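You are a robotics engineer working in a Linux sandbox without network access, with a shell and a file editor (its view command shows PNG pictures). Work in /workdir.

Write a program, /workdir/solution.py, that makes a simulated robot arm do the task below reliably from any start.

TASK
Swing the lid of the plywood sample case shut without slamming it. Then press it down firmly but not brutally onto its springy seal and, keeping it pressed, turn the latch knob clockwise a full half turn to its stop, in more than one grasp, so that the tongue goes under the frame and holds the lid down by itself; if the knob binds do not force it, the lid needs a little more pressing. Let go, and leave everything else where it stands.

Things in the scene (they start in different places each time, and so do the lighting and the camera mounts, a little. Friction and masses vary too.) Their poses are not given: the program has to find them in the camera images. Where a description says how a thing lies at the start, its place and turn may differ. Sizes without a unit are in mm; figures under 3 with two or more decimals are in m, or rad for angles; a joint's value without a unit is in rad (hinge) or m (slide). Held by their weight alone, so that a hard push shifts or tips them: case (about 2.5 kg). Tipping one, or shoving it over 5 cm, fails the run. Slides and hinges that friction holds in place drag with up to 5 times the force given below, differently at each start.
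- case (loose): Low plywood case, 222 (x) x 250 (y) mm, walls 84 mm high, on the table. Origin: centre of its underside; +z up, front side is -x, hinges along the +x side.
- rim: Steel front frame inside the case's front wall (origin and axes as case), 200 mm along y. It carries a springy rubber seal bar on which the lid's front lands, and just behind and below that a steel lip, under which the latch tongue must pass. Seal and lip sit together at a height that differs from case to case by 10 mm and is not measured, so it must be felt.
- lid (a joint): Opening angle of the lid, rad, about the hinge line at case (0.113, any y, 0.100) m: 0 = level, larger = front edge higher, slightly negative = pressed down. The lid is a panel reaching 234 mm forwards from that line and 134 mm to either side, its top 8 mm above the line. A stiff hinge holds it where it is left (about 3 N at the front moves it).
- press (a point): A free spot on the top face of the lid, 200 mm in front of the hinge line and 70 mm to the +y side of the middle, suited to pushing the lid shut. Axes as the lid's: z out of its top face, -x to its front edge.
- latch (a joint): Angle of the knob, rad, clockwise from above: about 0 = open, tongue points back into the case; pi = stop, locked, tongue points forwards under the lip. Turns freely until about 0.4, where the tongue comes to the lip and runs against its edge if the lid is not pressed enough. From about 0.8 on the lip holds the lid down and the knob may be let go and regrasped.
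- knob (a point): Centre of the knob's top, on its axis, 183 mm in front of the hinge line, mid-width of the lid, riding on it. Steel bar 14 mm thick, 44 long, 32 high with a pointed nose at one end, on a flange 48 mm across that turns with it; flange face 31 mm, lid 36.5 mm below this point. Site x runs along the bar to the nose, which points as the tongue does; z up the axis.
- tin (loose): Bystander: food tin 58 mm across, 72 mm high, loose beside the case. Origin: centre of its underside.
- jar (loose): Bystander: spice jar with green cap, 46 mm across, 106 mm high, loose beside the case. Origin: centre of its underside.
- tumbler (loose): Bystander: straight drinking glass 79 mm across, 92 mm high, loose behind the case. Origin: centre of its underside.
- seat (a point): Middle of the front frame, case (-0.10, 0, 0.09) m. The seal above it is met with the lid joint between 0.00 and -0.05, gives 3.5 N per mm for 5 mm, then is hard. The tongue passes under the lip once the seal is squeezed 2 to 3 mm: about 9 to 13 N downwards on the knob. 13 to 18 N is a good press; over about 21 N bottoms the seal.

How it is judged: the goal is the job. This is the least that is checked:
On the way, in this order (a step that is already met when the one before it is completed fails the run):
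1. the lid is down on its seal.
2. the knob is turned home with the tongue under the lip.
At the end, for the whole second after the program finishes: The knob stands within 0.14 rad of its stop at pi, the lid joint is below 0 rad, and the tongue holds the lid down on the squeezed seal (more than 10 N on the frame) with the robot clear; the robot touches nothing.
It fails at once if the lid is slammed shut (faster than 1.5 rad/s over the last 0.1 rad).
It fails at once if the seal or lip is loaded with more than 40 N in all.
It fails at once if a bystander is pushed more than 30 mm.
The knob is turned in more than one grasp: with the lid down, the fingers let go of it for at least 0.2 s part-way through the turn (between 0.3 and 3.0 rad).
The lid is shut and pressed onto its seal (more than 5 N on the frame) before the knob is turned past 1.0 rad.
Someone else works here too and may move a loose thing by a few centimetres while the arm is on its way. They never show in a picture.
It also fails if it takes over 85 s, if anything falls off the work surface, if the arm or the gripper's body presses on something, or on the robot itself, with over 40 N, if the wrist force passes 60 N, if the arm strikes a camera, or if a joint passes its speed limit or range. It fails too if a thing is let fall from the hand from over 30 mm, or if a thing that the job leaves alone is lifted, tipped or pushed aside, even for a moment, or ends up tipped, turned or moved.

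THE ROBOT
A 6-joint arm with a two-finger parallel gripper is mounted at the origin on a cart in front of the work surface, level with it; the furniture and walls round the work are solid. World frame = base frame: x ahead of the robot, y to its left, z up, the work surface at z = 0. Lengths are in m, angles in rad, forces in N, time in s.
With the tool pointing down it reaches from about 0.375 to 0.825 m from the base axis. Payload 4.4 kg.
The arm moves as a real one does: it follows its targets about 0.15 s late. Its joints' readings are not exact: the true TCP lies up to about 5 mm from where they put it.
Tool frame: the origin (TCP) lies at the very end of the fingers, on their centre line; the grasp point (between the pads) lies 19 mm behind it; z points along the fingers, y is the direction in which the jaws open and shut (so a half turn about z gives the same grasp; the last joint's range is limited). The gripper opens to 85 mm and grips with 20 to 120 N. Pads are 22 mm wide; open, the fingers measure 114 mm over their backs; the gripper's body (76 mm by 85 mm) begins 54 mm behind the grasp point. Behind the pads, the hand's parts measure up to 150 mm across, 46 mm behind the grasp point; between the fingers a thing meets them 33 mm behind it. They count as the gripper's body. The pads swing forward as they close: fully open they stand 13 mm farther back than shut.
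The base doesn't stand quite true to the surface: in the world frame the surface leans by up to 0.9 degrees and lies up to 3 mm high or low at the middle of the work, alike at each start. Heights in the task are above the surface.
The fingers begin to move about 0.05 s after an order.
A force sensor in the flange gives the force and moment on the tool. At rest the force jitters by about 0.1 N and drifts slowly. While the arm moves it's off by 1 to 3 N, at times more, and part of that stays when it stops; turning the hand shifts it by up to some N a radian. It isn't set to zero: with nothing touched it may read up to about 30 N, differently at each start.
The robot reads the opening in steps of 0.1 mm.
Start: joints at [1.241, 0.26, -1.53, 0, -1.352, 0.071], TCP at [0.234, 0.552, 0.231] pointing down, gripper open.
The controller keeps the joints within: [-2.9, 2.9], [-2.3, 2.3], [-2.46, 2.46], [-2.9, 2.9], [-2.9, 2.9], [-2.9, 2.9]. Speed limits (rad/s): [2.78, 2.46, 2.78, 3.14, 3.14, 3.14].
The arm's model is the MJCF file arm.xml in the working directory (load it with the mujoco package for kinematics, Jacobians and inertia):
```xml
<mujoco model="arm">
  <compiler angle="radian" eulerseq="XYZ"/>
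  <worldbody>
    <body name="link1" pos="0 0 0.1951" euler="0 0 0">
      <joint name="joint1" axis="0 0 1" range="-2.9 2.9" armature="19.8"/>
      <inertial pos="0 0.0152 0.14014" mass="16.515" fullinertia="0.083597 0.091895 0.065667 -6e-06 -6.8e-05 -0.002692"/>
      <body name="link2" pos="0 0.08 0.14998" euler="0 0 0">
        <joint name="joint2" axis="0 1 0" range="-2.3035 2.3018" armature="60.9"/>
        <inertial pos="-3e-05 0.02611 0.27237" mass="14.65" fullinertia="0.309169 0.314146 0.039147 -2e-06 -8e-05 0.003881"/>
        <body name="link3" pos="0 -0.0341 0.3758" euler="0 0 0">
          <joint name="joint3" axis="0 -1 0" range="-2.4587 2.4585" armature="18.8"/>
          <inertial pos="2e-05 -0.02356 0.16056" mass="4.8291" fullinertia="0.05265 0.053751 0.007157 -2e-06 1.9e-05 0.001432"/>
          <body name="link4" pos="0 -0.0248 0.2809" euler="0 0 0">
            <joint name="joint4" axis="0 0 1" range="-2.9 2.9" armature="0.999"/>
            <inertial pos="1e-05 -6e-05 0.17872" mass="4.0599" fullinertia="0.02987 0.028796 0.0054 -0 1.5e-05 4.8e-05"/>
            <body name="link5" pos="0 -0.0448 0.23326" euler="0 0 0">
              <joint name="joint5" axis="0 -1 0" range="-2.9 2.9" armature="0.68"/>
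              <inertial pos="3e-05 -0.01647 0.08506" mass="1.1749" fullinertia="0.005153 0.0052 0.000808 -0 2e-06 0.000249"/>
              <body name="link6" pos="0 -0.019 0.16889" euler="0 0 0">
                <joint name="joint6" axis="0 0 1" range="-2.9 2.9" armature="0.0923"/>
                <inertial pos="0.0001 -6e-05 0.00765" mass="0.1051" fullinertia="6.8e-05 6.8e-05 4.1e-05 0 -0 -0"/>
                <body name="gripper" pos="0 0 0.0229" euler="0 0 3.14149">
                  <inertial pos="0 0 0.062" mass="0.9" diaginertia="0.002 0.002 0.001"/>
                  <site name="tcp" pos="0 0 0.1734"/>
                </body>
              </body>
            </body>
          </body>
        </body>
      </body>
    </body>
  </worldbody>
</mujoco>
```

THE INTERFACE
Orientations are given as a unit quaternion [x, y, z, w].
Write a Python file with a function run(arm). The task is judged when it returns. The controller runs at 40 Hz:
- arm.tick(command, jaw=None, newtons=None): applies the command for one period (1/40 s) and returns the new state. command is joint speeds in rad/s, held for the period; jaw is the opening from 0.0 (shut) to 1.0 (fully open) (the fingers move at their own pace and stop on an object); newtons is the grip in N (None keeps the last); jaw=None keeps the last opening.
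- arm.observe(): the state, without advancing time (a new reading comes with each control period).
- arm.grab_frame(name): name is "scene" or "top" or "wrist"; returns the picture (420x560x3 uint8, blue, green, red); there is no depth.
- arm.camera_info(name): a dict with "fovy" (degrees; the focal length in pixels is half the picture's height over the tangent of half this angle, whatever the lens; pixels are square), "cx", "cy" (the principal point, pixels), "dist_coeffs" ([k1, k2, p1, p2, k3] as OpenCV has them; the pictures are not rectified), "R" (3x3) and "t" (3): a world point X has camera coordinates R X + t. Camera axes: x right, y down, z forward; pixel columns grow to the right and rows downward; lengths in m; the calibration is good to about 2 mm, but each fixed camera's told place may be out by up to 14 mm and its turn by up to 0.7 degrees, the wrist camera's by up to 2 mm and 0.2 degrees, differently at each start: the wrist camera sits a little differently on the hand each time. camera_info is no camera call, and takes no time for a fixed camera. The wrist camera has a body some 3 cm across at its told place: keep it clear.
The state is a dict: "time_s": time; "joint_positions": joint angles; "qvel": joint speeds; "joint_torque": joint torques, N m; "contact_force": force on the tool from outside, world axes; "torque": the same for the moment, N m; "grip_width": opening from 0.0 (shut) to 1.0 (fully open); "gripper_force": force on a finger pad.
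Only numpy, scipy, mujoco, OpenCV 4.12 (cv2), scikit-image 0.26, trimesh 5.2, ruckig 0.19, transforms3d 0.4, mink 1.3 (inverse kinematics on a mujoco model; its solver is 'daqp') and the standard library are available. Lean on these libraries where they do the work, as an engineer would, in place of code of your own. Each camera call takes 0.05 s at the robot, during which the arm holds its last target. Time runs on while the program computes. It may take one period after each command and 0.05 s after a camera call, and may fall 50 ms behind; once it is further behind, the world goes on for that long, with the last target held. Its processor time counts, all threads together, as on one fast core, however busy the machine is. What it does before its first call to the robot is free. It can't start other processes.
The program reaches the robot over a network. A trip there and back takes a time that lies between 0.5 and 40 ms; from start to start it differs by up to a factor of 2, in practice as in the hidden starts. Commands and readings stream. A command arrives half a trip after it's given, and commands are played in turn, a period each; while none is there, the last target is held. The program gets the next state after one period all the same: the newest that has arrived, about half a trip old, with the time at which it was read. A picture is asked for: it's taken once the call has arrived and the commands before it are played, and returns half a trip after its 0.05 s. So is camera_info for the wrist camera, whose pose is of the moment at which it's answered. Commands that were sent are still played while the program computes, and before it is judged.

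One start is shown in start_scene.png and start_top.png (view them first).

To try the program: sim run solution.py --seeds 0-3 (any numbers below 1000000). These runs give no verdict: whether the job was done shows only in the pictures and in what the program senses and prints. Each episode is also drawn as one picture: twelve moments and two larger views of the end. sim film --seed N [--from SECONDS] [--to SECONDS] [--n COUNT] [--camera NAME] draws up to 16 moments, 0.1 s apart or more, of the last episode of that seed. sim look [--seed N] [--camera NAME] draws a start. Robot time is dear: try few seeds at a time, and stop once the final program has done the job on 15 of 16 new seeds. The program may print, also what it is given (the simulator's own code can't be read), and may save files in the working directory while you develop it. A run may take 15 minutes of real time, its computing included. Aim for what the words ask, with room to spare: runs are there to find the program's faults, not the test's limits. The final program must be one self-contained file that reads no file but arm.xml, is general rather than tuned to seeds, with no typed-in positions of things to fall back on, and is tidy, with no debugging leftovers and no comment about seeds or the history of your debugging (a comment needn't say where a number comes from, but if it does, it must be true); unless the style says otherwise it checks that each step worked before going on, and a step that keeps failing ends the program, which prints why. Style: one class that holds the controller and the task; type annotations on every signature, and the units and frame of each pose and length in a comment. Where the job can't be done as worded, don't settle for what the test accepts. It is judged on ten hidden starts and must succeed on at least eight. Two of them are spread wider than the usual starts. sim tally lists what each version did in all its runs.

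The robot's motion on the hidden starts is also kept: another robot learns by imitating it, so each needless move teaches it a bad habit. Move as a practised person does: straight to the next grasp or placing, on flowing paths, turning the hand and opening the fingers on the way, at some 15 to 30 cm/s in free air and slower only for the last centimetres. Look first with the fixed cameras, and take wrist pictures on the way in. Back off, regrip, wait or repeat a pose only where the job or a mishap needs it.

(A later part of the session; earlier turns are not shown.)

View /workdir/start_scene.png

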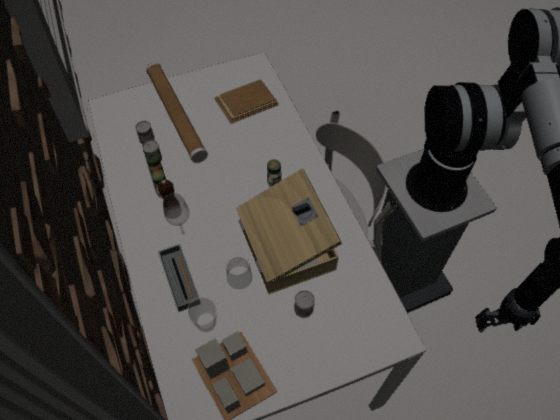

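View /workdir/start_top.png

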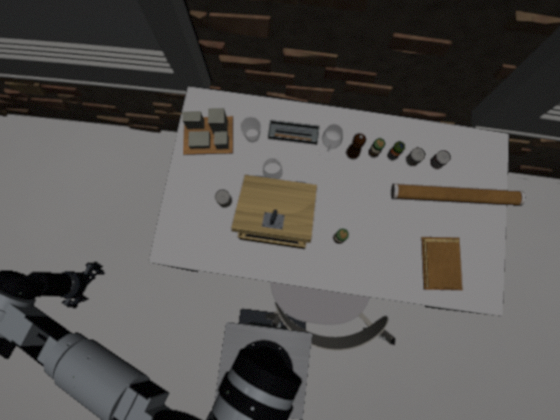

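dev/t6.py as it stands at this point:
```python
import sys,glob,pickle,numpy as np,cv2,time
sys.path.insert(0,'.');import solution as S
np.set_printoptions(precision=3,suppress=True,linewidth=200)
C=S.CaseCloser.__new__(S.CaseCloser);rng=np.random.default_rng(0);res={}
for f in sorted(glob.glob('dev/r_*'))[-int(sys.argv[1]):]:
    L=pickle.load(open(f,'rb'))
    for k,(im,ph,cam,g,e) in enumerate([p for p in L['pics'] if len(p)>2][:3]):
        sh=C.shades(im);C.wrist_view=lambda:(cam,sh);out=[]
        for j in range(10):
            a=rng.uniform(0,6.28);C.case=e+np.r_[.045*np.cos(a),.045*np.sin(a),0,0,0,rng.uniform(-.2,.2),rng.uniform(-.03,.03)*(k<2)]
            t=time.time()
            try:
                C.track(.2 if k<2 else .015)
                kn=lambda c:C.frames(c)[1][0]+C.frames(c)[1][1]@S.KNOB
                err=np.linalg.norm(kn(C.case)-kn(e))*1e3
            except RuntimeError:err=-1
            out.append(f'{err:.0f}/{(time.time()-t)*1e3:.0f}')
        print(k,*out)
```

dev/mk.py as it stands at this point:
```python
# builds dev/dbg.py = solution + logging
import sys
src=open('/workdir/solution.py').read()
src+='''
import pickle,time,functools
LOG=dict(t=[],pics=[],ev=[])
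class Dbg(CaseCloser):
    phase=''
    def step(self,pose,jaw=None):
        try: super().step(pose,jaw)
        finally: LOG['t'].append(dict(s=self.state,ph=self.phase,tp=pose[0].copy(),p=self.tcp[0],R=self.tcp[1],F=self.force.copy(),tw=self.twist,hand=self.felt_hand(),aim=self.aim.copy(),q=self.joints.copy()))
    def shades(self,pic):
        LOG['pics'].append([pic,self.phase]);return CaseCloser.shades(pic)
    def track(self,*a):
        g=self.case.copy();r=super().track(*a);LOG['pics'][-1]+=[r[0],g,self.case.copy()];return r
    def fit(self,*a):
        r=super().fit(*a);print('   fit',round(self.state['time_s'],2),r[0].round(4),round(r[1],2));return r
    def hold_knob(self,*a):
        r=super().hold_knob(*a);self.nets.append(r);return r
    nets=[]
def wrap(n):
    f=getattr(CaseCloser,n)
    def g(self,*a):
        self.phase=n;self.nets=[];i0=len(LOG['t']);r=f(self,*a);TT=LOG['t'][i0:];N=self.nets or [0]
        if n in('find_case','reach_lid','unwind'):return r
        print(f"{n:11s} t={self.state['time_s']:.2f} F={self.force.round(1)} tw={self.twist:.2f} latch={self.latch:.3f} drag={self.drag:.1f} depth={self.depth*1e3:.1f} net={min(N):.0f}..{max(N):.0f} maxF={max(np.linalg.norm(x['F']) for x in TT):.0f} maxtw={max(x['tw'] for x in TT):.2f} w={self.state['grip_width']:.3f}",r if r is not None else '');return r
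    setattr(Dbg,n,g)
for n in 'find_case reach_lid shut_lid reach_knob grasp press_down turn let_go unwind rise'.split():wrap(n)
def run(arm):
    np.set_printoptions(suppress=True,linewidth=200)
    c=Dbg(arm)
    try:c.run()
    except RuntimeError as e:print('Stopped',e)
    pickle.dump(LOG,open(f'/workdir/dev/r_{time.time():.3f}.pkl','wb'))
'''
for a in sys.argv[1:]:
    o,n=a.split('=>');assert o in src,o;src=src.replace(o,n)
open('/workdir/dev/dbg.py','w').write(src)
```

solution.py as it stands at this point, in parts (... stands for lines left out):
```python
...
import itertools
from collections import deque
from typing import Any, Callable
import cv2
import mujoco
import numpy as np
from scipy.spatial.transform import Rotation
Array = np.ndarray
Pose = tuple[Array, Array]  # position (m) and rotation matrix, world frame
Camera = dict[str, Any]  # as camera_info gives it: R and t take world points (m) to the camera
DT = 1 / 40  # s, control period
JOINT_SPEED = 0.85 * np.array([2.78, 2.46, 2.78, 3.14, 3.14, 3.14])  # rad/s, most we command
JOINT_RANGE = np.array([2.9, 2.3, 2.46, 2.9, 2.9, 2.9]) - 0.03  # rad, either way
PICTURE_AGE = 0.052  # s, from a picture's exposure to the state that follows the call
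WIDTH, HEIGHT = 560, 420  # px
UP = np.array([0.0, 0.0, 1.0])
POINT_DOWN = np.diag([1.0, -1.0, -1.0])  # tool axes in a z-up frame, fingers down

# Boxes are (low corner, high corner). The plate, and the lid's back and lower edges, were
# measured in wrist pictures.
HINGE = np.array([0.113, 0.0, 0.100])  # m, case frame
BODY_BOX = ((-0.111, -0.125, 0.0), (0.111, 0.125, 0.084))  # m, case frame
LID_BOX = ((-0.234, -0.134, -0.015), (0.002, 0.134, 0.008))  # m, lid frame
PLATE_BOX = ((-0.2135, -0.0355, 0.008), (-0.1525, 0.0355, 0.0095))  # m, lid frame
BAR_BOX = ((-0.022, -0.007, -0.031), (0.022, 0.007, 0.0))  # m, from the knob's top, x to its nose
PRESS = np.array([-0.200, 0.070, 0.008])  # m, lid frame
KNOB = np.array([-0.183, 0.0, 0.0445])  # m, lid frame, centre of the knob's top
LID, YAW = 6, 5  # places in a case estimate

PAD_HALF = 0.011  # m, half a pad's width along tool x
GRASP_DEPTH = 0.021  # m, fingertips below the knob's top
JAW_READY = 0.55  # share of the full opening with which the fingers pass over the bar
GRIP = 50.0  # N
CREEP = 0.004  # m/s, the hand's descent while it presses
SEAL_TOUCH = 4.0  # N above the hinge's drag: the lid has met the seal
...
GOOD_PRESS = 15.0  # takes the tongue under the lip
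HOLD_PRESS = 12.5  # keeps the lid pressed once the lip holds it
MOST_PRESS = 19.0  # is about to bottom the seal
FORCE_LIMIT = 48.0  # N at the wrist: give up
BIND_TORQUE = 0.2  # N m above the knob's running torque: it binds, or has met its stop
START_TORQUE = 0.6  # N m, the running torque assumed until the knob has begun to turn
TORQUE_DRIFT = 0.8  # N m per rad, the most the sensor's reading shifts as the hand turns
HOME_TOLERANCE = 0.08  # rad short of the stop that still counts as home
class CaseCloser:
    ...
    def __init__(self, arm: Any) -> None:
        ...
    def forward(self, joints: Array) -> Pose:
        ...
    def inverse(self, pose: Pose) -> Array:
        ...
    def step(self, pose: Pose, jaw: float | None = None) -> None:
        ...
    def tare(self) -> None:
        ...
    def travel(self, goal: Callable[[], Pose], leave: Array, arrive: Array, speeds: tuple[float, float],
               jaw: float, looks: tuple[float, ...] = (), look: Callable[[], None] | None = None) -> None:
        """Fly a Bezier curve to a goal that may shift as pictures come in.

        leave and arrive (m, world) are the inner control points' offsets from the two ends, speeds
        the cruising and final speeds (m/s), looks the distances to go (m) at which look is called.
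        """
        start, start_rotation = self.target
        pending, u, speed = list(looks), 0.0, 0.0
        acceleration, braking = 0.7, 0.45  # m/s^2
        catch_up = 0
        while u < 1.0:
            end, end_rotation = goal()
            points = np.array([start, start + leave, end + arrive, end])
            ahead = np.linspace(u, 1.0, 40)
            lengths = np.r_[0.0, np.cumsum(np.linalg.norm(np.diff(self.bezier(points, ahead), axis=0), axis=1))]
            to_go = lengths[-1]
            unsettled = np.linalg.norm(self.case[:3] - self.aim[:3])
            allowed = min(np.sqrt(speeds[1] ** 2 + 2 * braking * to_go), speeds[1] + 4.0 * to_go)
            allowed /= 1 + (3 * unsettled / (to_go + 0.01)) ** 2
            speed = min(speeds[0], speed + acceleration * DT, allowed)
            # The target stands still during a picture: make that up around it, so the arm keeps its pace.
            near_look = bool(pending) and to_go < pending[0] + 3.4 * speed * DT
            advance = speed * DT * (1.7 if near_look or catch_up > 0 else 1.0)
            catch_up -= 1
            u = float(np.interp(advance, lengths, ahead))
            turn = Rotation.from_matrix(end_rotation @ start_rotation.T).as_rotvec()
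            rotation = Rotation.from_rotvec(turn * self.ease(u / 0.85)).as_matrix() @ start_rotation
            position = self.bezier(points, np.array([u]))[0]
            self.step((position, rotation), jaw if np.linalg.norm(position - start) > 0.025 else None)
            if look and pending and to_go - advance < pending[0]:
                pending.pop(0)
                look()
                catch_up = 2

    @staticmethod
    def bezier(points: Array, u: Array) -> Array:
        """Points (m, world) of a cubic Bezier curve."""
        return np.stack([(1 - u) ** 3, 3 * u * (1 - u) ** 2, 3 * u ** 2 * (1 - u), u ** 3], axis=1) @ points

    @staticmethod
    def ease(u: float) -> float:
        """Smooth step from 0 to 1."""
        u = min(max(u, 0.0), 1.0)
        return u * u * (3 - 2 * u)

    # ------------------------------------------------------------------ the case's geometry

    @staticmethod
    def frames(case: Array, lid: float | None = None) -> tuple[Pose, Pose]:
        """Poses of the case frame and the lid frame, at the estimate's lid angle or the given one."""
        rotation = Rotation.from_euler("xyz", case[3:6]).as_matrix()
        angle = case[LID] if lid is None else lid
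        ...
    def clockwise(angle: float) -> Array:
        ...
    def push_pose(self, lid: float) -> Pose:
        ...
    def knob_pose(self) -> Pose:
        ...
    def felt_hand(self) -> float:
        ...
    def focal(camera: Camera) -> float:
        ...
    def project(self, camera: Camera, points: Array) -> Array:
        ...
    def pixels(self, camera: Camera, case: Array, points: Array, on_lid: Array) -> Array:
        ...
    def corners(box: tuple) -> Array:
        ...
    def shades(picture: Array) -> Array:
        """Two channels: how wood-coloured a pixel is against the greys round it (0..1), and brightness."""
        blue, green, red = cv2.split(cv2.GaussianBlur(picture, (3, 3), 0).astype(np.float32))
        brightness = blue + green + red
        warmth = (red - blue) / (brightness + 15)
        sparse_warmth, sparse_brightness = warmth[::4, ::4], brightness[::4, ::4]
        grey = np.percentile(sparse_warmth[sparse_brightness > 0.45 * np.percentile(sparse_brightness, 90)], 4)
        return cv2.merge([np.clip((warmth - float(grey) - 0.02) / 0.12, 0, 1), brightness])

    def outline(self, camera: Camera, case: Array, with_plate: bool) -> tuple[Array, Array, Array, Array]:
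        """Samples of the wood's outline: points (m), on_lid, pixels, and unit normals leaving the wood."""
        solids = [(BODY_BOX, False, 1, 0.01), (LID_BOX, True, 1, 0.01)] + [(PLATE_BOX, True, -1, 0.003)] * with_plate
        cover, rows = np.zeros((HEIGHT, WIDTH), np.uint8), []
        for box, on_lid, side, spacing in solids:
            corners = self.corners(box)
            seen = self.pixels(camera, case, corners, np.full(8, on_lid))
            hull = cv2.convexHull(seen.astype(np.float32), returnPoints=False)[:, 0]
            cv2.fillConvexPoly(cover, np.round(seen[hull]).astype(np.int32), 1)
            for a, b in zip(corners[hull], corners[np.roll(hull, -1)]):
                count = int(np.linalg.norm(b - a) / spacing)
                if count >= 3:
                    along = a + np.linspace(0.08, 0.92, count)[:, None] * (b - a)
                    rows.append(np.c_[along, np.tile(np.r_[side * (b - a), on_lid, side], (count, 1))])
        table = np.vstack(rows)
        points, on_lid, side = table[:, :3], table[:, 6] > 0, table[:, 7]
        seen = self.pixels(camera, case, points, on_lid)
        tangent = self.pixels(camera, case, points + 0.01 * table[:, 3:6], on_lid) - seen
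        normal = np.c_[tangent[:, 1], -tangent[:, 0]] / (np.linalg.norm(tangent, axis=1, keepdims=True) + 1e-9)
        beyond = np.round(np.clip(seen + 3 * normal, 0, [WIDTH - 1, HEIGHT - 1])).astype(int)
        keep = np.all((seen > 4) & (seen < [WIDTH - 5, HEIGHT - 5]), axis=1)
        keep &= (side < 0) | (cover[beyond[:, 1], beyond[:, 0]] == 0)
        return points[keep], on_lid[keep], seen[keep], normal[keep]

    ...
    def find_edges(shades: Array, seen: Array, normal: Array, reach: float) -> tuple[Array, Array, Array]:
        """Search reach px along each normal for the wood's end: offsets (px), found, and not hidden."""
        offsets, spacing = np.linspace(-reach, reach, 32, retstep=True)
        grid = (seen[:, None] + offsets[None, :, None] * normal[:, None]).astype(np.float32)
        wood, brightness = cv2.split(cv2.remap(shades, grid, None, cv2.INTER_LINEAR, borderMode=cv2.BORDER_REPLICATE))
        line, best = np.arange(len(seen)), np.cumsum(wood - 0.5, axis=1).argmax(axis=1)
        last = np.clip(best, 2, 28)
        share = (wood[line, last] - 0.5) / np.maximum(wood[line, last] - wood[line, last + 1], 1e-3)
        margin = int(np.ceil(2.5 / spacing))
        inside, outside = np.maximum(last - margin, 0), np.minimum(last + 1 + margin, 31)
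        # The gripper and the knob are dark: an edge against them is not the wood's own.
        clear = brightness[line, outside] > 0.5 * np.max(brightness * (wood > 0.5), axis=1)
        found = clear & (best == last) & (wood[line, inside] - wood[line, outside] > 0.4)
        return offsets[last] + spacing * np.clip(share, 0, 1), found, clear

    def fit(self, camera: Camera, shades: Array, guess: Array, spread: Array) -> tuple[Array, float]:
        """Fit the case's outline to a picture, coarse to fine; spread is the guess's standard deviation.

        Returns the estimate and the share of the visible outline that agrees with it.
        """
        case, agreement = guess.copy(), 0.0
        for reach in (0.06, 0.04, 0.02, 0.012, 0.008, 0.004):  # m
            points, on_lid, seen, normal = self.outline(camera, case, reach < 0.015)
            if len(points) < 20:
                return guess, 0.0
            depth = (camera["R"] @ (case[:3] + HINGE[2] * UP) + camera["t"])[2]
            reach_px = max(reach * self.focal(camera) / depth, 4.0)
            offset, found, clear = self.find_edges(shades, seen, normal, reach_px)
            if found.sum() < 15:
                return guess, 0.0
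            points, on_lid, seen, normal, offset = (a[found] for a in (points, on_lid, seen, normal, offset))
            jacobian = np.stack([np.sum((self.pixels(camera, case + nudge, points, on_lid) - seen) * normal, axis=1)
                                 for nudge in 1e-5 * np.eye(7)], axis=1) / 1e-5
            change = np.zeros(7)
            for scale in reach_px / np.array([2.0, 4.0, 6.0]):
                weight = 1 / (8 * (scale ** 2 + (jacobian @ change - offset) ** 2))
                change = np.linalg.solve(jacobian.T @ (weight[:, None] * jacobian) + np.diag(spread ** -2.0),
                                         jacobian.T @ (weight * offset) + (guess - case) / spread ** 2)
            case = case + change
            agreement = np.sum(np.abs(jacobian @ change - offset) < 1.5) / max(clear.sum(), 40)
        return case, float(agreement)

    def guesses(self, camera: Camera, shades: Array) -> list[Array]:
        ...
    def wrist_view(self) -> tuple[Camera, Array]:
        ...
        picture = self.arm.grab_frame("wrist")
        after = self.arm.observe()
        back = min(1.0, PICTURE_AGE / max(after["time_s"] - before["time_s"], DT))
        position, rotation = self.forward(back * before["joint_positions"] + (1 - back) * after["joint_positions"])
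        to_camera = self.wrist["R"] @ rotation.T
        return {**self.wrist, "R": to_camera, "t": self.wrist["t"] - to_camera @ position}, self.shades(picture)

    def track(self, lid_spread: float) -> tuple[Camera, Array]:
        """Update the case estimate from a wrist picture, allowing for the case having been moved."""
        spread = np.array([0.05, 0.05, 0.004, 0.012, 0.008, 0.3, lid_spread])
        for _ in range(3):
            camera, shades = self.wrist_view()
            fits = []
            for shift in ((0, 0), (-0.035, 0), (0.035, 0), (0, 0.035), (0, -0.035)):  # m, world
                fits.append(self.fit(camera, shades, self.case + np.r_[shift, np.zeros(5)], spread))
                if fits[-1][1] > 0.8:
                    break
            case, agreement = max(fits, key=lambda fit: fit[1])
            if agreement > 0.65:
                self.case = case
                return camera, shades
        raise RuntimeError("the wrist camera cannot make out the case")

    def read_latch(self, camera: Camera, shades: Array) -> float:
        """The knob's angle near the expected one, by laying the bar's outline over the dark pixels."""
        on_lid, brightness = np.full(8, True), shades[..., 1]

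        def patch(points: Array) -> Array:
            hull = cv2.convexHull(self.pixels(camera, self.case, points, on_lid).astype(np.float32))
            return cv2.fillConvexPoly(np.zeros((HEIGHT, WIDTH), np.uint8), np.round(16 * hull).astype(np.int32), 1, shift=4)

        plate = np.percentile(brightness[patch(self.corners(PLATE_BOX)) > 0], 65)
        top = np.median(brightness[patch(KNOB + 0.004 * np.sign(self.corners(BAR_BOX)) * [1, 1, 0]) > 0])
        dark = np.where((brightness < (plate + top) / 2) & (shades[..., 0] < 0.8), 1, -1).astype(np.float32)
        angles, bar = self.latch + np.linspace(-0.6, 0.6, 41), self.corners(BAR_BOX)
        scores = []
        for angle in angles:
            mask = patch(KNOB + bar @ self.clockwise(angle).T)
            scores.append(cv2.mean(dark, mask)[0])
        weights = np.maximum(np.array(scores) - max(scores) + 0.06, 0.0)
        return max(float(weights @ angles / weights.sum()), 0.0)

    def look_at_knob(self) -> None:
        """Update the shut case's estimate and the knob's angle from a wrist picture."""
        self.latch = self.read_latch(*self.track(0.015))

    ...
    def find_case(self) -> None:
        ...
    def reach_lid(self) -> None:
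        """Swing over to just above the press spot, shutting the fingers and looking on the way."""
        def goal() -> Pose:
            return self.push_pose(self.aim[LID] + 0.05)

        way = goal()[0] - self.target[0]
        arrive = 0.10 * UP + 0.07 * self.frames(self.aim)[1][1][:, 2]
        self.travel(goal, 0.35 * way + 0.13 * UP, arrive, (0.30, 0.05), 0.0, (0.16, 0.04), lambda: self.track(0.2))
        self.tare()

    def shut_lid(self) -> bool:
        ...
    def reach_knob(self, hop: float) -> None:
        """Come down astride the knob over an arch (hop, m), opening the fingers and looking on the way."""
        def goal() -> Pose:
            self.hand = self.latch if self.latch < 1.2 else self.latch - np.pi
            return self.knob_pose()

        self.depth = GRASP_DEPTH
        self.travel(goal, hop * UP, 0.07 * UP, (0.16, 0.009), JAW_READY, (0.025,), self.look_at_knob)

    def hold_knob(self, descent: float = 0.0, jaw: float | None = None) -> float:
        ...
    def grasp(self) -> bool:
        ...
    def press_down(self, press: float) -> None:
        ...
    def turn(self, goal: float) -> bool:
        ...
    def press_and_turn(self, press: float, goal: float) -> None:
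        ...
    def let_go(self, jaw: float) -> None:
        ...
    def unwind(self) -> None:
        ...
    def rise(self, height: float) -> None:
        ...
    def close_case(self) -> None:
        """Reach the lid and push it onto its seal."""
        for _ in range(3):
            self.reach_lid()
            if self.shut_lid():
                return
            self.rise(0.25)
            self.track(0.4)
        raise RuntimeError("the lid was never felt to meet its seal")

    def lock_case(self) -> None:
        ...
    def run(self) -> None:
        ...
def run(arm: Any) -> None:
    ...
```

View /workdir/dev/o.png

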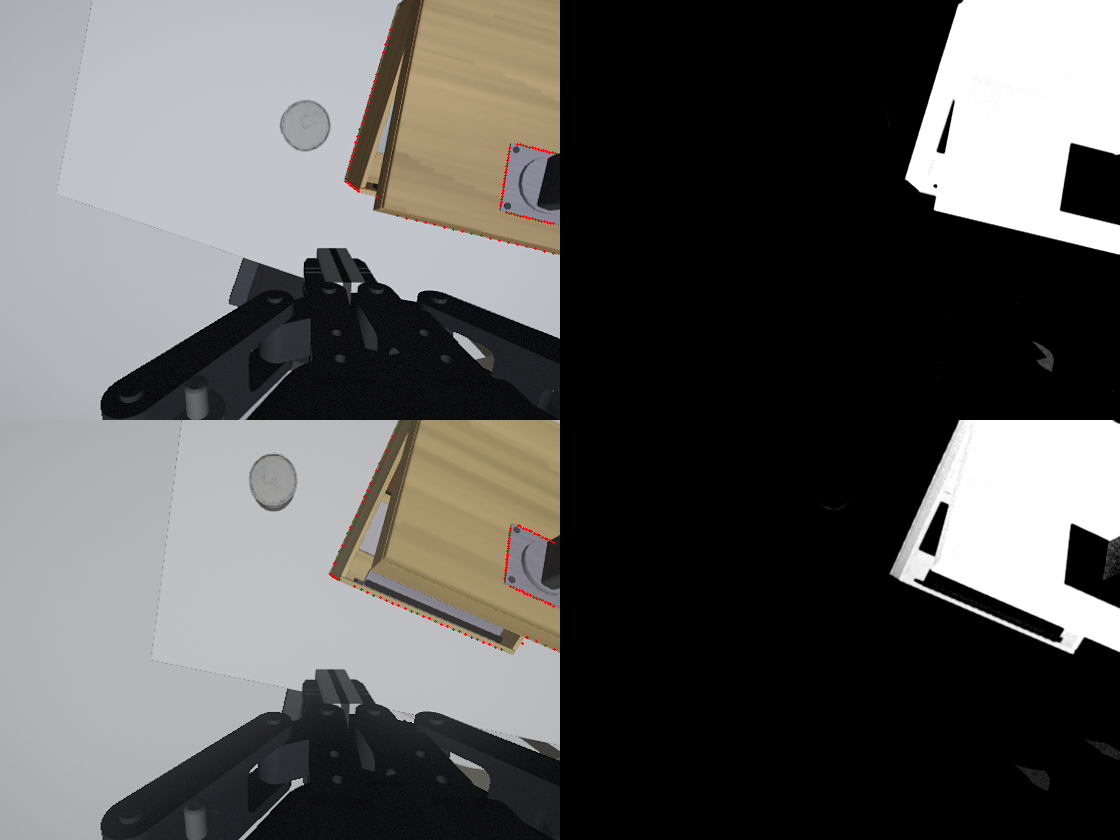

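```bash
cd /workdir; cat > dev/ed.py <<'E'
s=open('solution.py').read()
def rep(a,b):
    global s
    assert s.count(a)==1,a
    s=s.replace(a,b)
rep('''        case, agreement = guess.copy(), 0.0
        for reach in (0.06, 0.04, 0.02, 0.012, 0.008, 0.004):  # m
            points, on_lid, seen, normal = self.outline(camera, case, reach < 0.015)
''','''        case, agreement, solid = guess.copy(), 0.0, self.fill_holes(shades)
        for reach in (0.06, 0.04, 0.02, 0.012, 0.008, 0.004):  # m
            fine = reach < 0.015
            points, on_lid, seen, normal = self.outline(camera, case, with_plate=fine)
''')
rep("self.find_edges(shades, seen, normal, reach_px)","self.find_edges(shades if fine else solid, seen, normal, reach_px)")
rep('''    def outline(''','''    @staticmethod
    def fill_holes(shades: Array) -> Array:
        """The shades, with the steel and the contents that the wood surrounds counted as wood."""
        wood, brightness = cv2.split(shades)
        patches = cv2.findContours((wood > 0.5).astype(np.uint8), cv2.RETR_EXTERNAL, cv2.CHAIN_APPROX_SIMPLE)[0]
        return cv2.merge([cv2.drawContours(wood, patches, -1, 1.0, cv2.FILLED), brightness])

    def outline(''')
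a=s.index("    def track(");b=s.index("    def read_latch(")
s=s[:a]+'''    def glance(self, lid_spread: float = 0.2) -> tuple[Camera, Array] | None:
        """Update the case estimate from one wrist picture, allowing for the case having been moved.

        lid_spread (rad) is the doubt about the lid's angle. Returns the view, or None if the case is not made out.
        """
        spread = np.array([0.05, 0.05, 0.004, 0.012, 0.008, 0.3, lid_spread])
        camera, shades = self.wrist_view()
        fits = []
        for shift in ((0, 0), (-0.035, 0), (0.035, 0), (0, 0.035), (0, -0.035)):  # m, world
            fits.append(self.fit(camera, shades, self.case + np.r_[shift, np.zeros(5)], spread))
            if fits[-1][1] > 0.78:
                break
        case, agreement = max(fits, key=lambda fit: fit[1])
        if agreement < 0.65:
            return None
        self.case = case
        return camera, shades

    def look(self, lid_spread: float = 0.2) -> tuple[Camera, Array]:
        """A glance that the job cannot go on without."""
        for _ in range(3):
            if view := self.glance(lid_spread):
                return view
        raise RuntimeError("the wrist camera cannot make out the case")

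'''+s[b:]
rep("self.read_latch(*self.track(0.015))","self.read_latch(*self.look(0.015))")
rep("self.track(0.4)","self.look(0.4)")
rep("(0.16, 0.04), lambda: self.track(0.2))","((0.16, self.glance), (0.04, self.look)))")
rep("(0.025,), self.look_at_knob)","((0.025, self.look_at_knob),))")
rep("looks: tuple[float, ...] = (), look: Callable[[], None] | None = None)","looks: tuple[tuple[float, Callable[[], Any]], ...] = ())")
rep("looks the distances to go (m) at which look is called.","looks pairs of a distance to go (m) and the look taken there.")
rep("to_go < pending[0] + 3.4","to_go < pending[0][0] + 3.4")
rep('''            if look and pending and to_go - advance < pending[0]:
                pending.pop(0)
                look()
''','''            if pending and to_go - advance < pending[0][0]:
                pending.pop(0)[1]()
''')
open('solution.py','w').write(s)
s=open('dev/mk.py').read()
s=s.replace("def track(self","def glance(self").replace("super().track(*a);LOG['pics'][-1]+=[r[0],g,self.case.copy()]","super().glance(*a);LOG['pics'][-1]+=[r[0],g,self.case.copy()] if r else []")
open('dev/mk.py','w').write(s)
E
python dev/ed.py; sed -i 's/C.track/C.look/' dev/t6.py; python dev/t6.py 4; python dev/mk.py;  sim run dev/dbg.py --seeds 5,6,8,9 | grep -v -e drawn -e let_go -e rise -e printed
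```

```text
0 1/29 0/25 0/26 0/28 1/26 0/29 0/25 0/25 0/30 0/26
1 0/31 0/29 0/30 0/31 0/29 0/31 0/30 0/30 0/29 0/28
2 0/31 0/29 0/27 0/56 0/28 0/28 0/54 0/28 0/27 0/54
0 1/24 1/27 1/29 1/26 1/25 1/27 1/24 1/24 1/24 1/22
1 0/21 0/21 0/22 0/22 0/23 0/23 0/22 0/23 0/22 0/24
2 0/27 0/25 0/47 0/24 0/25 0/26 0/45 0/44 0/22 0/51
0 1/29 1/27 1/26 1/25 1/26 1/26 1/29 1/27 1/26 1/29
1 0/28 0/27 0/31 0/24 0/26 0/25 0/26 0/27 0/27 0/25
2 0/26 0/27 0/27 0/25 0/50 0/29 0/26 0/25 0/27 0/50
0 1/24 1/22 1/24 1/24 1/26 1/24 1/24 1/23 1/23 1/22
1 0/26 0/28 0/24 0/22 0/24 0/24 0/24 0/23 0/24 0/25
2 0/49 0/47 0/23 0/23 0/26 0/23 0/26 0/23 0/28 0/53
seed 5: ran (16.55 s)
  peaks (forces smoothed over 0.04 s; joint_speed as a share of its limit): {'wrist_N': 24.39, 'joint_speed': 0.78}
       fit 0.0 [ 0.6046 -0.0112 -0.001   0.     -0.0001  0.0826  0.3231] 0.95
       fit 0.0 [ 0.6029 -0.0256 -0.0014  0.0008  0.0005  0.0954  0.3584] 0.93
       fit 2.05 [ 0.6002 -0.0127 -0.0024  0.0069 -0.0015  0.0804  0.3704] 0.98
       fit 2.48 [ 0.6002 -0.01   -0.0025  0.0125 -0.0015  0.0817  0.3686] 0.94
    shut_lid    t=4.82 F=[-1.2 -0.1  8.2] tw=-0.01 latch=0.000 drag=4.2 depth=21.0 net=0..0 maxF=8 maxtw=0.03 w=0.000 True
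       fit 5.64 [ 0.6021 -0.0107 -0.0033  0.009  -0.0041  0.0817 -0.0337] 0.82
    reach_knob  t=6.25 F=[-0.8  0.  -0. ] tw=-0.02 latch=0.039 drag=4.2 depth=21.0 net=0..0 maxF=17 maxtw=0.01 w=0.550 
    grasp       t=6.62 F=[-2.9  7.   9.5] tw=-0.15 latch=0.039 drag=4.2 depth=22.5 net=-5..5 maxF=12 maxtw=-0.00 w=0.152 True
    press_down  t=7.30 F=[-9.2  0.4 18.6] tw=-0.09 latch=0.039 drag=4.2 depth=25.2 net=5..13 maxF=21 maxtw=-0.09 w=0.152 
    turn        t=9.35 F=[-10.1  -5.5  13.8] tw=-0.47 latch=1.572 drag=4.2 depth=25.2 net=8..16 maxF=24 maxtw=0.18 w=0.152 True
    grasp       t=11.85 F=[-7.6  0.2 15.7] tw=0.12 latch=1.572 drag=4.2 depth=22.5 net=-5..10 maxF=17 maxtw=0.27 w=0.152 True
    press_down  t=11.88 F=[-6.9  0.  15.9] tw=0.09 latch=1.572 drag=4.2 depth=22.6 net=11..11 maxF=17 maxtw=0.09 w=0.152 
    turn        t=14.05 F=[ 1.3 10.3 14.6] tw=0.25 latch=3.169 drag=4.2 depth=22.6 net=9..14 maxF=24 maxtw=0.32 w=0.152 False
       fit 15.15 [ 0.606  -0.0111 -0.0033  0.008  -0.006   0.0703 -0.04  ] 0.89
    Latched: the knob is seen at 3.10 rad, the lid at -0.040 rad.
seed 6: ran (16.77 s, 0.05 s of it while the program computed)
  peaks (forces smoothed over 0.04 s; joint_speed as a share of its limit): {'wrist_N': 25.88, 'joint_speed': 0.78}
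       fit 0.0 [ 0.5724  0.0012 -0.0012 -0.0001 -0.0003  0.0623  0.7175] 0.97
       fit 0.0 [ 0.5855  0.0032 -0.002   0.0003  0.0015  0.0578  0.7266] 0.86
       fit 2.05 [ 0.5686  0.0002 -0.0021  0.0097 -0.0049  0.0565  0.7445] 0.95
       fit 2.49 [ 0.5678  0.0032 -0.0019  0.0089 -0.005   0.0543  0.7498] 0.9
    shut_lid    t=5.53 F=[1.8 0.9 8. ] tw=-0.01 latch=0.000 drag=3.6 depth=21.0 net=0..0 maxF=8 maxtw=0.04 w=-0.000 True
       fit 6.36 [ 0.5703  0.0018 -0.0027  0.0082 -0.0076  0.0503 -0.0442] 0.85
    reach_knob  t=6.98 F=[-0.   0.2  0.6] tw=0.00 latch=0.096 drag=3.6 depth=21.0 net=0..0 maxF=14 maxtw=0.03 w=0.550 
    grasp       t=7.38 F=[-1.4  7.4 13.7] tw=-0.04 latch=0.096 drag=3.6 depth=22.6 net=-4..10 maxF=16 maxtw=0.02 w=0.152 True
    press_down  t=7.61 F=[-5.5  6.7 17.3] tw=-0.03 latch=0.096 drag=3.6 depth=23.5 net=11..13 maxF=19 maxtw=-0.03 w=0.152 
    turn        t=9.61 F=[-16.4  -7.6  18.9] tw=0.34 latch=1.572 drag=3.6 depth=23.5 net=12..16 maxF=28 maxtw=0.34 w=0.152 True
    grasp       t=12.13 F=[-1.7  0.5 16.4] tw=0.02 latch=1.572 drag=3.6 depth=22.6 net=-4..13 maxF=16 maxtw=0.44 w=0.152 True
    press_down  t=12.16 F=[-1.8  0.4 16.4] tw=0.01 latch=1.572 drag=3.6 depth=22.7 net=13..13 maxF=17 maxtw=0.01 w=0.152 
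    turn        t=14.21 F=[-0.3  6.9 15.4] tw=-0.04 latch=3.155 drag=3.6 depth=22.7 net=12..16 maxF=25 maxtw=0.13 w=0.152 False
       fit 15.31 [ 0.5712  0.0021 -0.002   0.0078 -0.009   0.0526 -0.0481] 0.89
    Latched: the knob is seen at 3.09 rad, the lid at -0.048 rad.
seed 8: ran (16.6 s)
  peaks (forces smoothed over 0.04 s; joint_speed as a share of its limit): {'wrist_N': 24.6, 'joint_speed': 0.78}
       fit 0.0 [ 0.523  -0.0124 -0.001   0.0003 -0.0005 -0.2834  0.6804] 0.98
       fit 0.0 [ 0.5305 -0.0191 -0.0018  0.001  -0.0004 -0.2749  0.6642] 0.84
       fit 2.0 [ 0.5158 -0.0101 -0.0035  0.0085 -0.0028 -0.3006  0.6954] 0.99
       fit 2.46 [ 0.5169 -0.003  -0.003   0.008  -0.003  -0.2877  0.7002] 0.88
    shut_lid    t=5.21 F=[-1.2 -0.   8.5] tw=-0.01 latch=0.000 drag=4.0 depth=21.0 net=0..0 maxF=9 maxtw=0.03 w=0.000 True
       fit 6.03 [ 0.5182 -0.0031 -0.004   0.0059 -0.0049 -0.2879 -0.0281] 0.85
    reach_knob  t=6.63 F=[-0.4  0.2 -0. ] tw=0.01 latch=0.042 drag=4.0 depth=21.0 net=0..0 maxF=16 maxtw=0.01 w=0.550 
    grasp       t=7.01 F=[-2.8  3.2 10.2] tw=-0.27 latch=0.042 drag=4.0 depth=22.5 net=-4..6 maxF=11 maxtw=0.01 w=0.153 True
    press_down  t=7.48 F=[-10.4   1.1  18.6] tw=-0.28 latch=0.042 drag=4.0 depth=24.4 net=5..13 maxF=21 maxtw=-0.28 w=0.153 
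    turn        t=9.53 F=[-5.3  1.5 21.6] tw=0.43 latch=1.572 drag=4.0 depth=24.4 net=14..18 maxF=25 maxtw=0.43 w=0.153 True
    grasp       t=12.01 F=[-4.   2.4 15.5] tw=0.23 latch=1.572 drag=4.0 depth=22.5 net=-4..11 maxF=16 maxtw=0.23 w=0.151 True
    press_down  t=12.03 F=[-3.5  2.6 17.1] tw=0.22 latch=1.572 drag=4.0 depth=22.6 net=13..13 maxF=18 maxtw=0.22 w=0.151 
    turn        t=14.13 F=[-8.8  9.6 17.7] tw=0.43 latch=3.162 drag=4.0 depth=22.6 net=12..15 maxF=23 maxtw=0.43 w=0.151 False
       fit 15.21 [ 0.5185 -0.0021 -0.0032  0.0058 -0.0068 -0.2909 -0.0335] 0.89
    Latched: the knob is seen at 3.10 rad, the lid at -0.034 rad.
seed 9: ran (16.92 s, 0.12 s of it while the program computed)
  peaks (forces smoothed over 0.04 s; joint_speed as a share of its limit): {'wrist_N': 28.57, 'joint_speed': 0.78}
       fit 0.0 [ 0.5491 -0.0146 -0.0005  0.0019 -0.0007  0.668   0.6157] 0.99
       fit 0.0 [ 0.5336 -0.0107 -0.0015  0.0024  0.0013  0.6674  0.557 ] 0.94
       fit 2.0 [ 0.5348 -0.0309 -0.0021 -0.0001  0.0011  0.6501  0.6237] 0.6
       fit 2.0 [ 0.5348 -0.0309 -0.0021 -0.      0.0012  0.6501  0.6237] 0.59
       fit 2.0 [ 0.5348 -0.0309 -0.0021 -0.      0.001   0.6502  0.6237] 0.6
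       fit 2.0 [ 0.5348 -0.0309 -0.0021 -0.      0.0011  0.6502  0.6237] 0.59
       fit 2.0 [ 0.5348 -0.0309 -0.0021 -0.0001  0.0011  0.6501  0.6237] 0.6
       fit 2.51 [ 0.5335 -0.0264 -0.0037  0.0036  0.0015  0.6541  0.6252] 0.74
       fit 2.51 [ 0.5334 -0.0264 -0.0037  0.0037  0.0016  0.6541  0.6252] 0.74
       fit 2.51 [ 0.5335 -0.0264 -0.0037  0.0035  0.0014  0.6541  0.6253] 0.74
       fit 2.51 [ 0.5334 -0.0264 -0.0037  0.0037  0.0015  0.6541  0.6253] 0.74
       fit 2.51 [ 0.5335 -0.0264 -0.0037  0.0035  0.0016  0.6541  0.6252] 0.74
    shut_lid    t=5.56 F=[ 1.8 -0.7  8. ] tw=0.02 latch=0.000 drag=2.9 depth=21.0 net=0..0 maxF=8 maxtw=0.04 w=0.000 True
       fit 6.38 [ 0.5338 -0.0236 -0.0037  0.0019 -0.0026  0.6548 -0.053 ] 0.84
    reach_knob  t=6.98 F=[-0.9 -1.4 -0.5] tw=0.04 latch=0.178 drag=2.9 depth=21.0 net=0..0 maxF=14 maxtw=0.04 w=0.550 
    grasp       t=7.36 F=[-2.  -4.  11.7] tw=0.05 latch=0.178 drag=2.9 depth=22.5 net=-4..8 maxF=13 maxtw=0.05 w=0.151 True
    press_down  t=8.06 F=[-12.1  -3.5  17.3] tw=0.06 latch=0.178 drag=2.9 depth=25.3 net=9..13 maxF=21 maxtw=0.06 w=0.151 
    turn        t=9.98 F=[-15.1 -12.4  19.4] tw=0.13 latch=1.572 drag=2.9 depth=25.3 net=13..19 maxF=30 maxtw=0.15 w=0.152 True
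    grasp       t=12.46 F=[-0.1  9.7 19.4] tw=0.03 latch=1.572 drag=2.9 depth=22.5 net=-3..17 maxF=22 maxtw=0.05 w=0.152 True
    press_down  t=12.48 F=[-0.2  9.8 19.5] tw=0.02 latch=1.572 drag=2.9 depth=22.6 net=18..18 maxF=22 maxtw=0.02 w=0.152 
    turn        t=14.46 F=[ 8.8  6.4 17.5] tw=0.52 latch=3.151 drag=2.9 depth=22.6 net=16..20 maxF=25 maxtw=0.52 w=0.152 False
       fit 15.53 [ 0.5344 -0.0234 -0.0024  0.0025 -0.0063  0.6594 -0.0641] 0.89
    Latched: the knob is seen at 3.09 rad, the lid at -0.064 rad.
4 run
```

```bash
cd /workdir; cat > dev/t8.py <<'E'
import sys,glob,pickle,numpy as np,cv2
sys.path.insert(0,'.');import solution as S
C=S.CaseCloser.__new__(S.CaseCloser);rows=[];tiles=[]
for f in sorted(glob.glob('dev/r_*'))[-4:]:
    L=pickle.load(open(f,'rb'));P=[p for p in L['pics'] if len(p)>2]
    if P[0][4][5]>.5:
        im,ph,cam,g,e=P[0];o=im.copy();im0=L['pics'][2][0]
        for q in C.outline(cam,e,True)[2]:cv2.circle(o,tuple(np.round(q).astype(int)),1,(0,0,255),-1)
        w=lambda im:cv2.cvtColor((C.shades(im)[...,0]*255).astype(np.uint8),cv2.COLOR_GRAY2BGR)
        top=cv2.resize(np.hstack([im0,w(im0),o,w(im)]),(2000,375))
    im,ph,cam,g,e=P[-1];z=4
    o=cv2.resize(im,None,fx=z,fy=z,interpolation=cv2.INTER_CUBIC)
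    pts=np.array([[x,y,0] for x in np.linspace(-.022,.022,12) for y in(-.007,.007)]+[[-.029,0,0]])+S.KNOB
    uv=C.pixels(cam,e,pts,np.full(len(pts),True))
    for q in uv:cv2.circle(o,tuple(np.round((q+.5)*z-.5).astype(int)),2,(0,0,255),-1)
    u,v=uv.mean(0)*z;tiles.append(cv2.getRectSubPix(o,(500,500),(float(u),float(v)-40)))
cv2.imwrite('dev/o.png',np.vstack([top,np.hstack(tiles)]))
E
python dev/t8.py
```

View /workdir/dev/o.png

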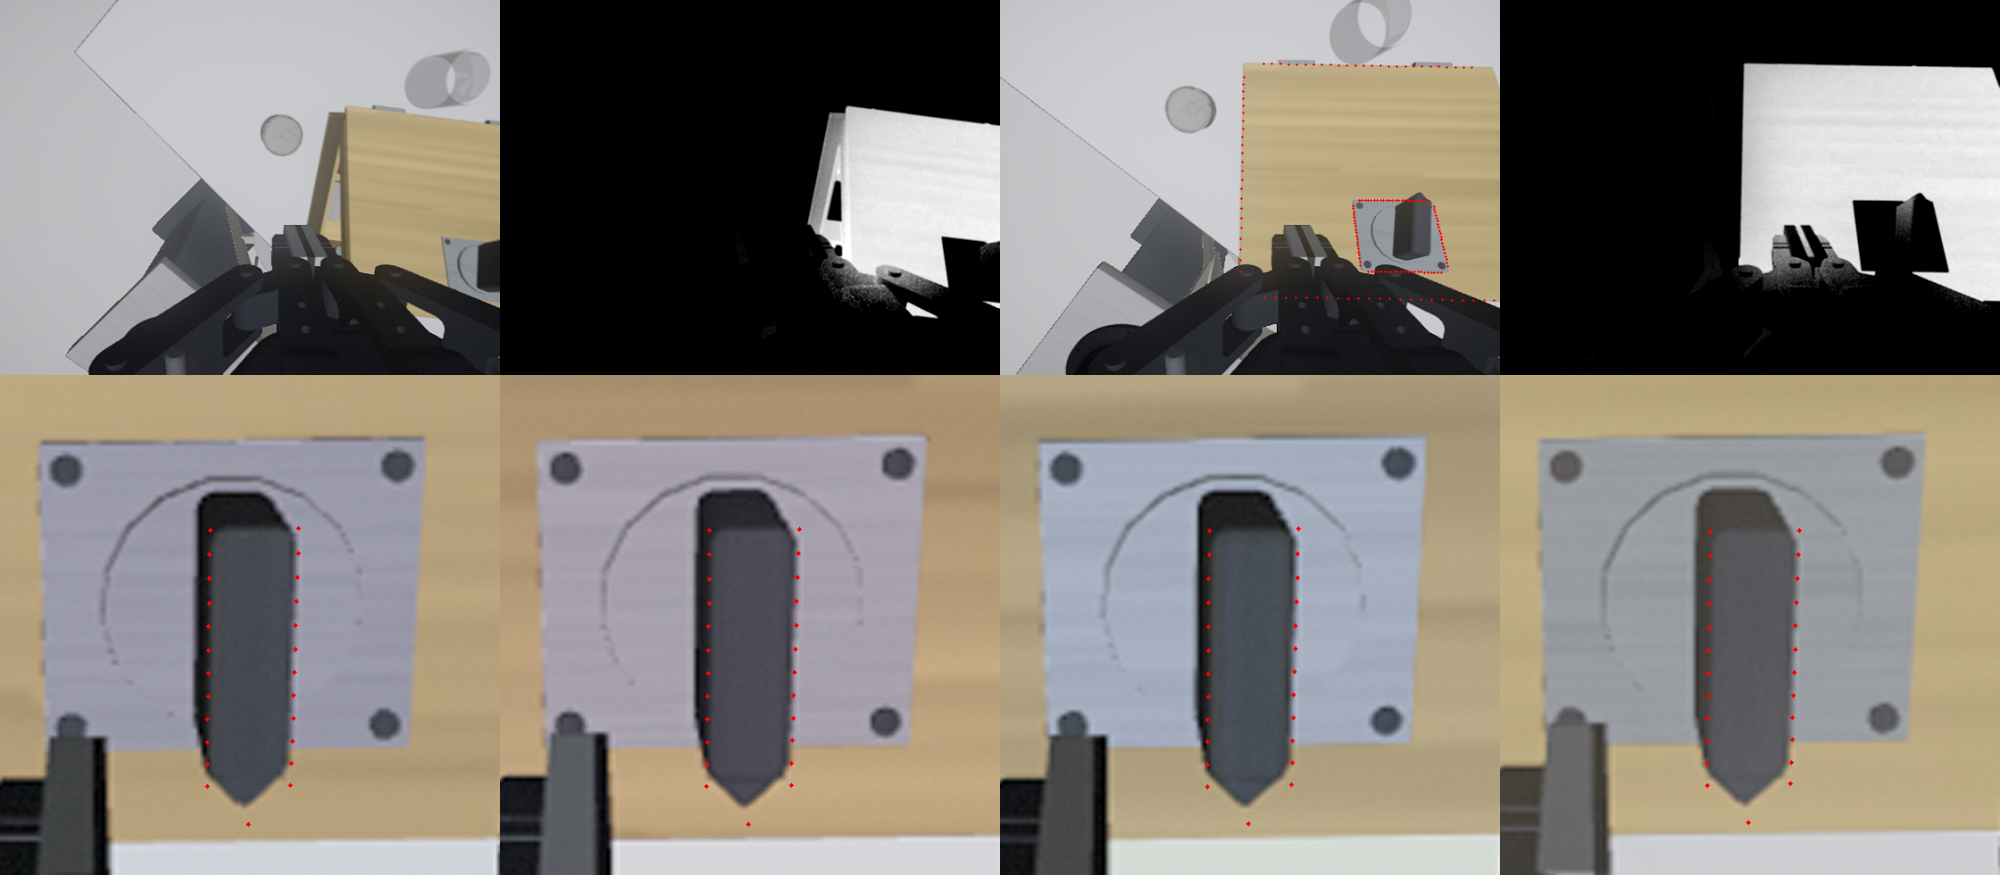

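```bash
cd /workdir; cat > dev/ed.py <<'E'
s=open('solution.py').read()
def rep(a,b):
    global s
    assert s.count(a)==1,a
    s=s.replace(a,b)
rep("BAR_BOX = ((-0.022, -0.007, -0.031), (0.022, 0.007, 0.0))  # m, from the knob's top, x to its nose",
    "BAR_BOX = ((-0.018, -0.007, -0.031), (0.018, 0.007, 0.0))  # m, from the knob's top: the bar less its ends")
rep('''        sparse_warmth, sparse_brightness = warmth[::4, ::4], brightness[::4, ::4]
        grey = np.percentile(sparse_warmth[sparse_brightness > 0.45 * np.percentile(sparse_brightness, 90)], 4)
        return cv2.merge([np.clip((warmth - float(grey) - 0.02) / 0.12, 0, 1), brightness])
''','''        sparse = brightness[::4, ::4]
        lit = warmth[::4, ::4][sparse > 0.45 * np.percentile(sparse, 90)]
        grey, wood = (float(level) for level in np.percentile(lit, [4, 99]))
        contrast = min(max(wood - grey, 0.1), 0.16)
        return cv2.merge([np.clip((warmth - grey) / (0.75 * contrast) - 1 / 6, 0, 1), brightness])
''')
rep('''        clear = brightness[line, outside] > 0.5 * np.max(brightness * (wood > 0.5), axis=1)
''','''        lit_wood = np.max(brightness * (wood > 0.5), axis=1)
        clear = brightness[line, outside] > 0.5 * np.maximum(lit_wood, np.median(lit_wood))
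''')
open('solution.py','w').write(s)
E
python dev/ed.py; cat > dev/t9.py <<'E'
import sys,glob,pickle,numpy as np,cv2
sys.path.insert(0,'.');import solution as S
np.set_printoptions(precision=3,suppress=True,linewidth=200)
C=S.CaseCloser.__new__(S.CaseCloser)
for f in sorted(glob.glob('dev/r_*'))[-12:]:
    L=pickle.load(open(f,'rb'));P=[p for p in L['pics'] if len(p)>2];o=[]
    for k,(im,ph,cam,g,e) in enumerate(P):
        sh=C.shades(im);shut=abs(e[6])<.1
        c,a=C.fit(cam,sh,g,np.array([0.05, 0.05, 0.004, 0.012, 0.008, 0.3, .015 if shut else .2]));o.append(f'{a:.2f}')
        if shut:C.case=c;C.latch=0 if ph=='reach_knob' else 3.16;o.append(f'[{C.read_latch(cam,sh):.3f}]')
    print(*o)
E
python dev/t9.py; for s in $(seq 100 123); do sim look --seed $s --camera top; done | awk '{print $2}' > dev/looks.txt; cat > dev/t10.py <<'E'
import sys,glob,pickle,numpy as np,cv2
sys.path.insert(0,'.');import solution as S
np.set_printoptions(precision=3,suppress=True,linewidth=200)
C=S.CaseCloser.__new__(S.CaseCloser);sp=np.array([0.05, 0.05, 0.002, 0.005, 0.005, 0.3, 0.3])
for f in sorted(glob.glob('dev/st_*')):
    d=pickle.load(open(f,'rb'));top=(d['top'][1],C.shades(d['top'][0]));sc=(d['scene'][1],C.shades(d['scene'][0]))
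    a=C.fit(*top,C.guesses(*top)[0],sp);print('%.2f %.2f'%(a[1],C.fit(*sc,a[0],sp)[1]),end=' | ')
print();cam=d['top'][1];T=[]
for f in open('dev/looks.txt').read().split():
    im=cv2.imread(f);sh=C.shades(im);R=[C.fit(cam,sh,g,sp) for g in C.guesses(cam,sh)]
    print([round(r[1],2) for r in R],max(R,key=lambda r:r[1])[0][[0,1,5,6]]);T.append(cv2.resize(im[120:300,190:370],(270,270)))
cv2.imwrite('dev/o.png',np.vstack([np.hstack(T[i:i+6]) for i in range(0,24,6)]))
E
python dev/t10.py
```

View /workdir/dev/o.png

```text
0.88 0.95 0.93 [0.089] 0.93 [3.128]
1.00 0.99 0.98 [0.168] 1.00 [3.131]
1.00 0.98 0.96 [0.087] 0.97 [3.135]
1.00 0.98 0.96 [0.083] 0.97 [3.135]
0.95 0.99 0.95 [0.136]
1.00 0.99 0.99 [0.207] 1.00 [3.121]
0.99 1.00 0.98 [0.074] 0.99 [3.119]
1.00 0.96 0.92 [0.075] 0.93 [3.136]
0.98 1.00 0.98 [0.073] 0.99 [3.116]
0.95 0.99 0.94 [0.135] 0.96 [3.116]
1.00 0.96 0.94 [0.071] 1.00 [3.127]
0.96 0.91 [0.217] 0.92 [3.116]
0.96 0.95 | 0.99 0.89 | 0.99 0.84 | 1.00 1.00 | 0.98 0.87 | 0.95 0.94 | 0.97 0.87 | 0.98 1.00 | 
[0.36, 0.4] [0.53  0.07  0.19  0.516]
[0.51, 0.54, 0.39, 0.34] [ 0.525 -0.001  0.516  0.231]
[0.84, 0.87] [ 0.556 -0.043  0.291  0.608]
[0.57, 0.77] [ 0.457 -0.199  0.262  0.712]
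[0.98, 0.98] [ 0.6   -0.069 -0.265  0.498]
[0.75, 0.82] [ 0.549  0.036 -0.266  0.482]
[0.28, 0.22, 0.61, 0.62] [ 0.477 -0.189 -0.625  0.608]
[0.57, 0.5] [0.513 0.045 0.255 0.193]
[0.91, 0.92] [ 0.544  0.055 -0.201  0.444]
[0.95, 0.95] [ 0.551 -0.055 -0.134  0.601]
[0.94, 0.97] [ 0.549 -0.066 -0.051  0.45 ]
[0.12, 0.11, 0.0, 0.0, 0.99, 0.99, 0.38, 0.26] [ 0.515 -0.053  0.527  0.678]
[0.39, 0.35, 0.73, 0.83] [ 0.588 -0.041 -0.859  0.328]
[0.67, 0.73] [ 0.544 -0.08   0.117  0.483]
[0.54, 0.76] [ 0.576 -0.044  0.17   0.566]
[0.75, 0.76] [ 0.518  0.077 -0.141  0.322]
[0.54, 0.84] [0.487 0.154 0.397 0.535]
[0.52, 0.79] [ 0.545 -0.058 -0.389  0.492]
[0.64, 0.76] [ 0.491  0.101 -0.324  0.541]
[0.31, 0.26, 0.47, 0.86] [ 0.476  0.041 -0.452  0.655]
[0.88, 0.88] [ 0.502 -0.184 -0.112  0.549]
[0.45, 0.69] [ 0.58  -0.064  0.299  0.59 ]
[0.48, 0.81] [ 0.532 -0.011 -0.343  0.654]
[0.9, 0.95] [ 0.522 -0.207 -0.319  0.392]
```

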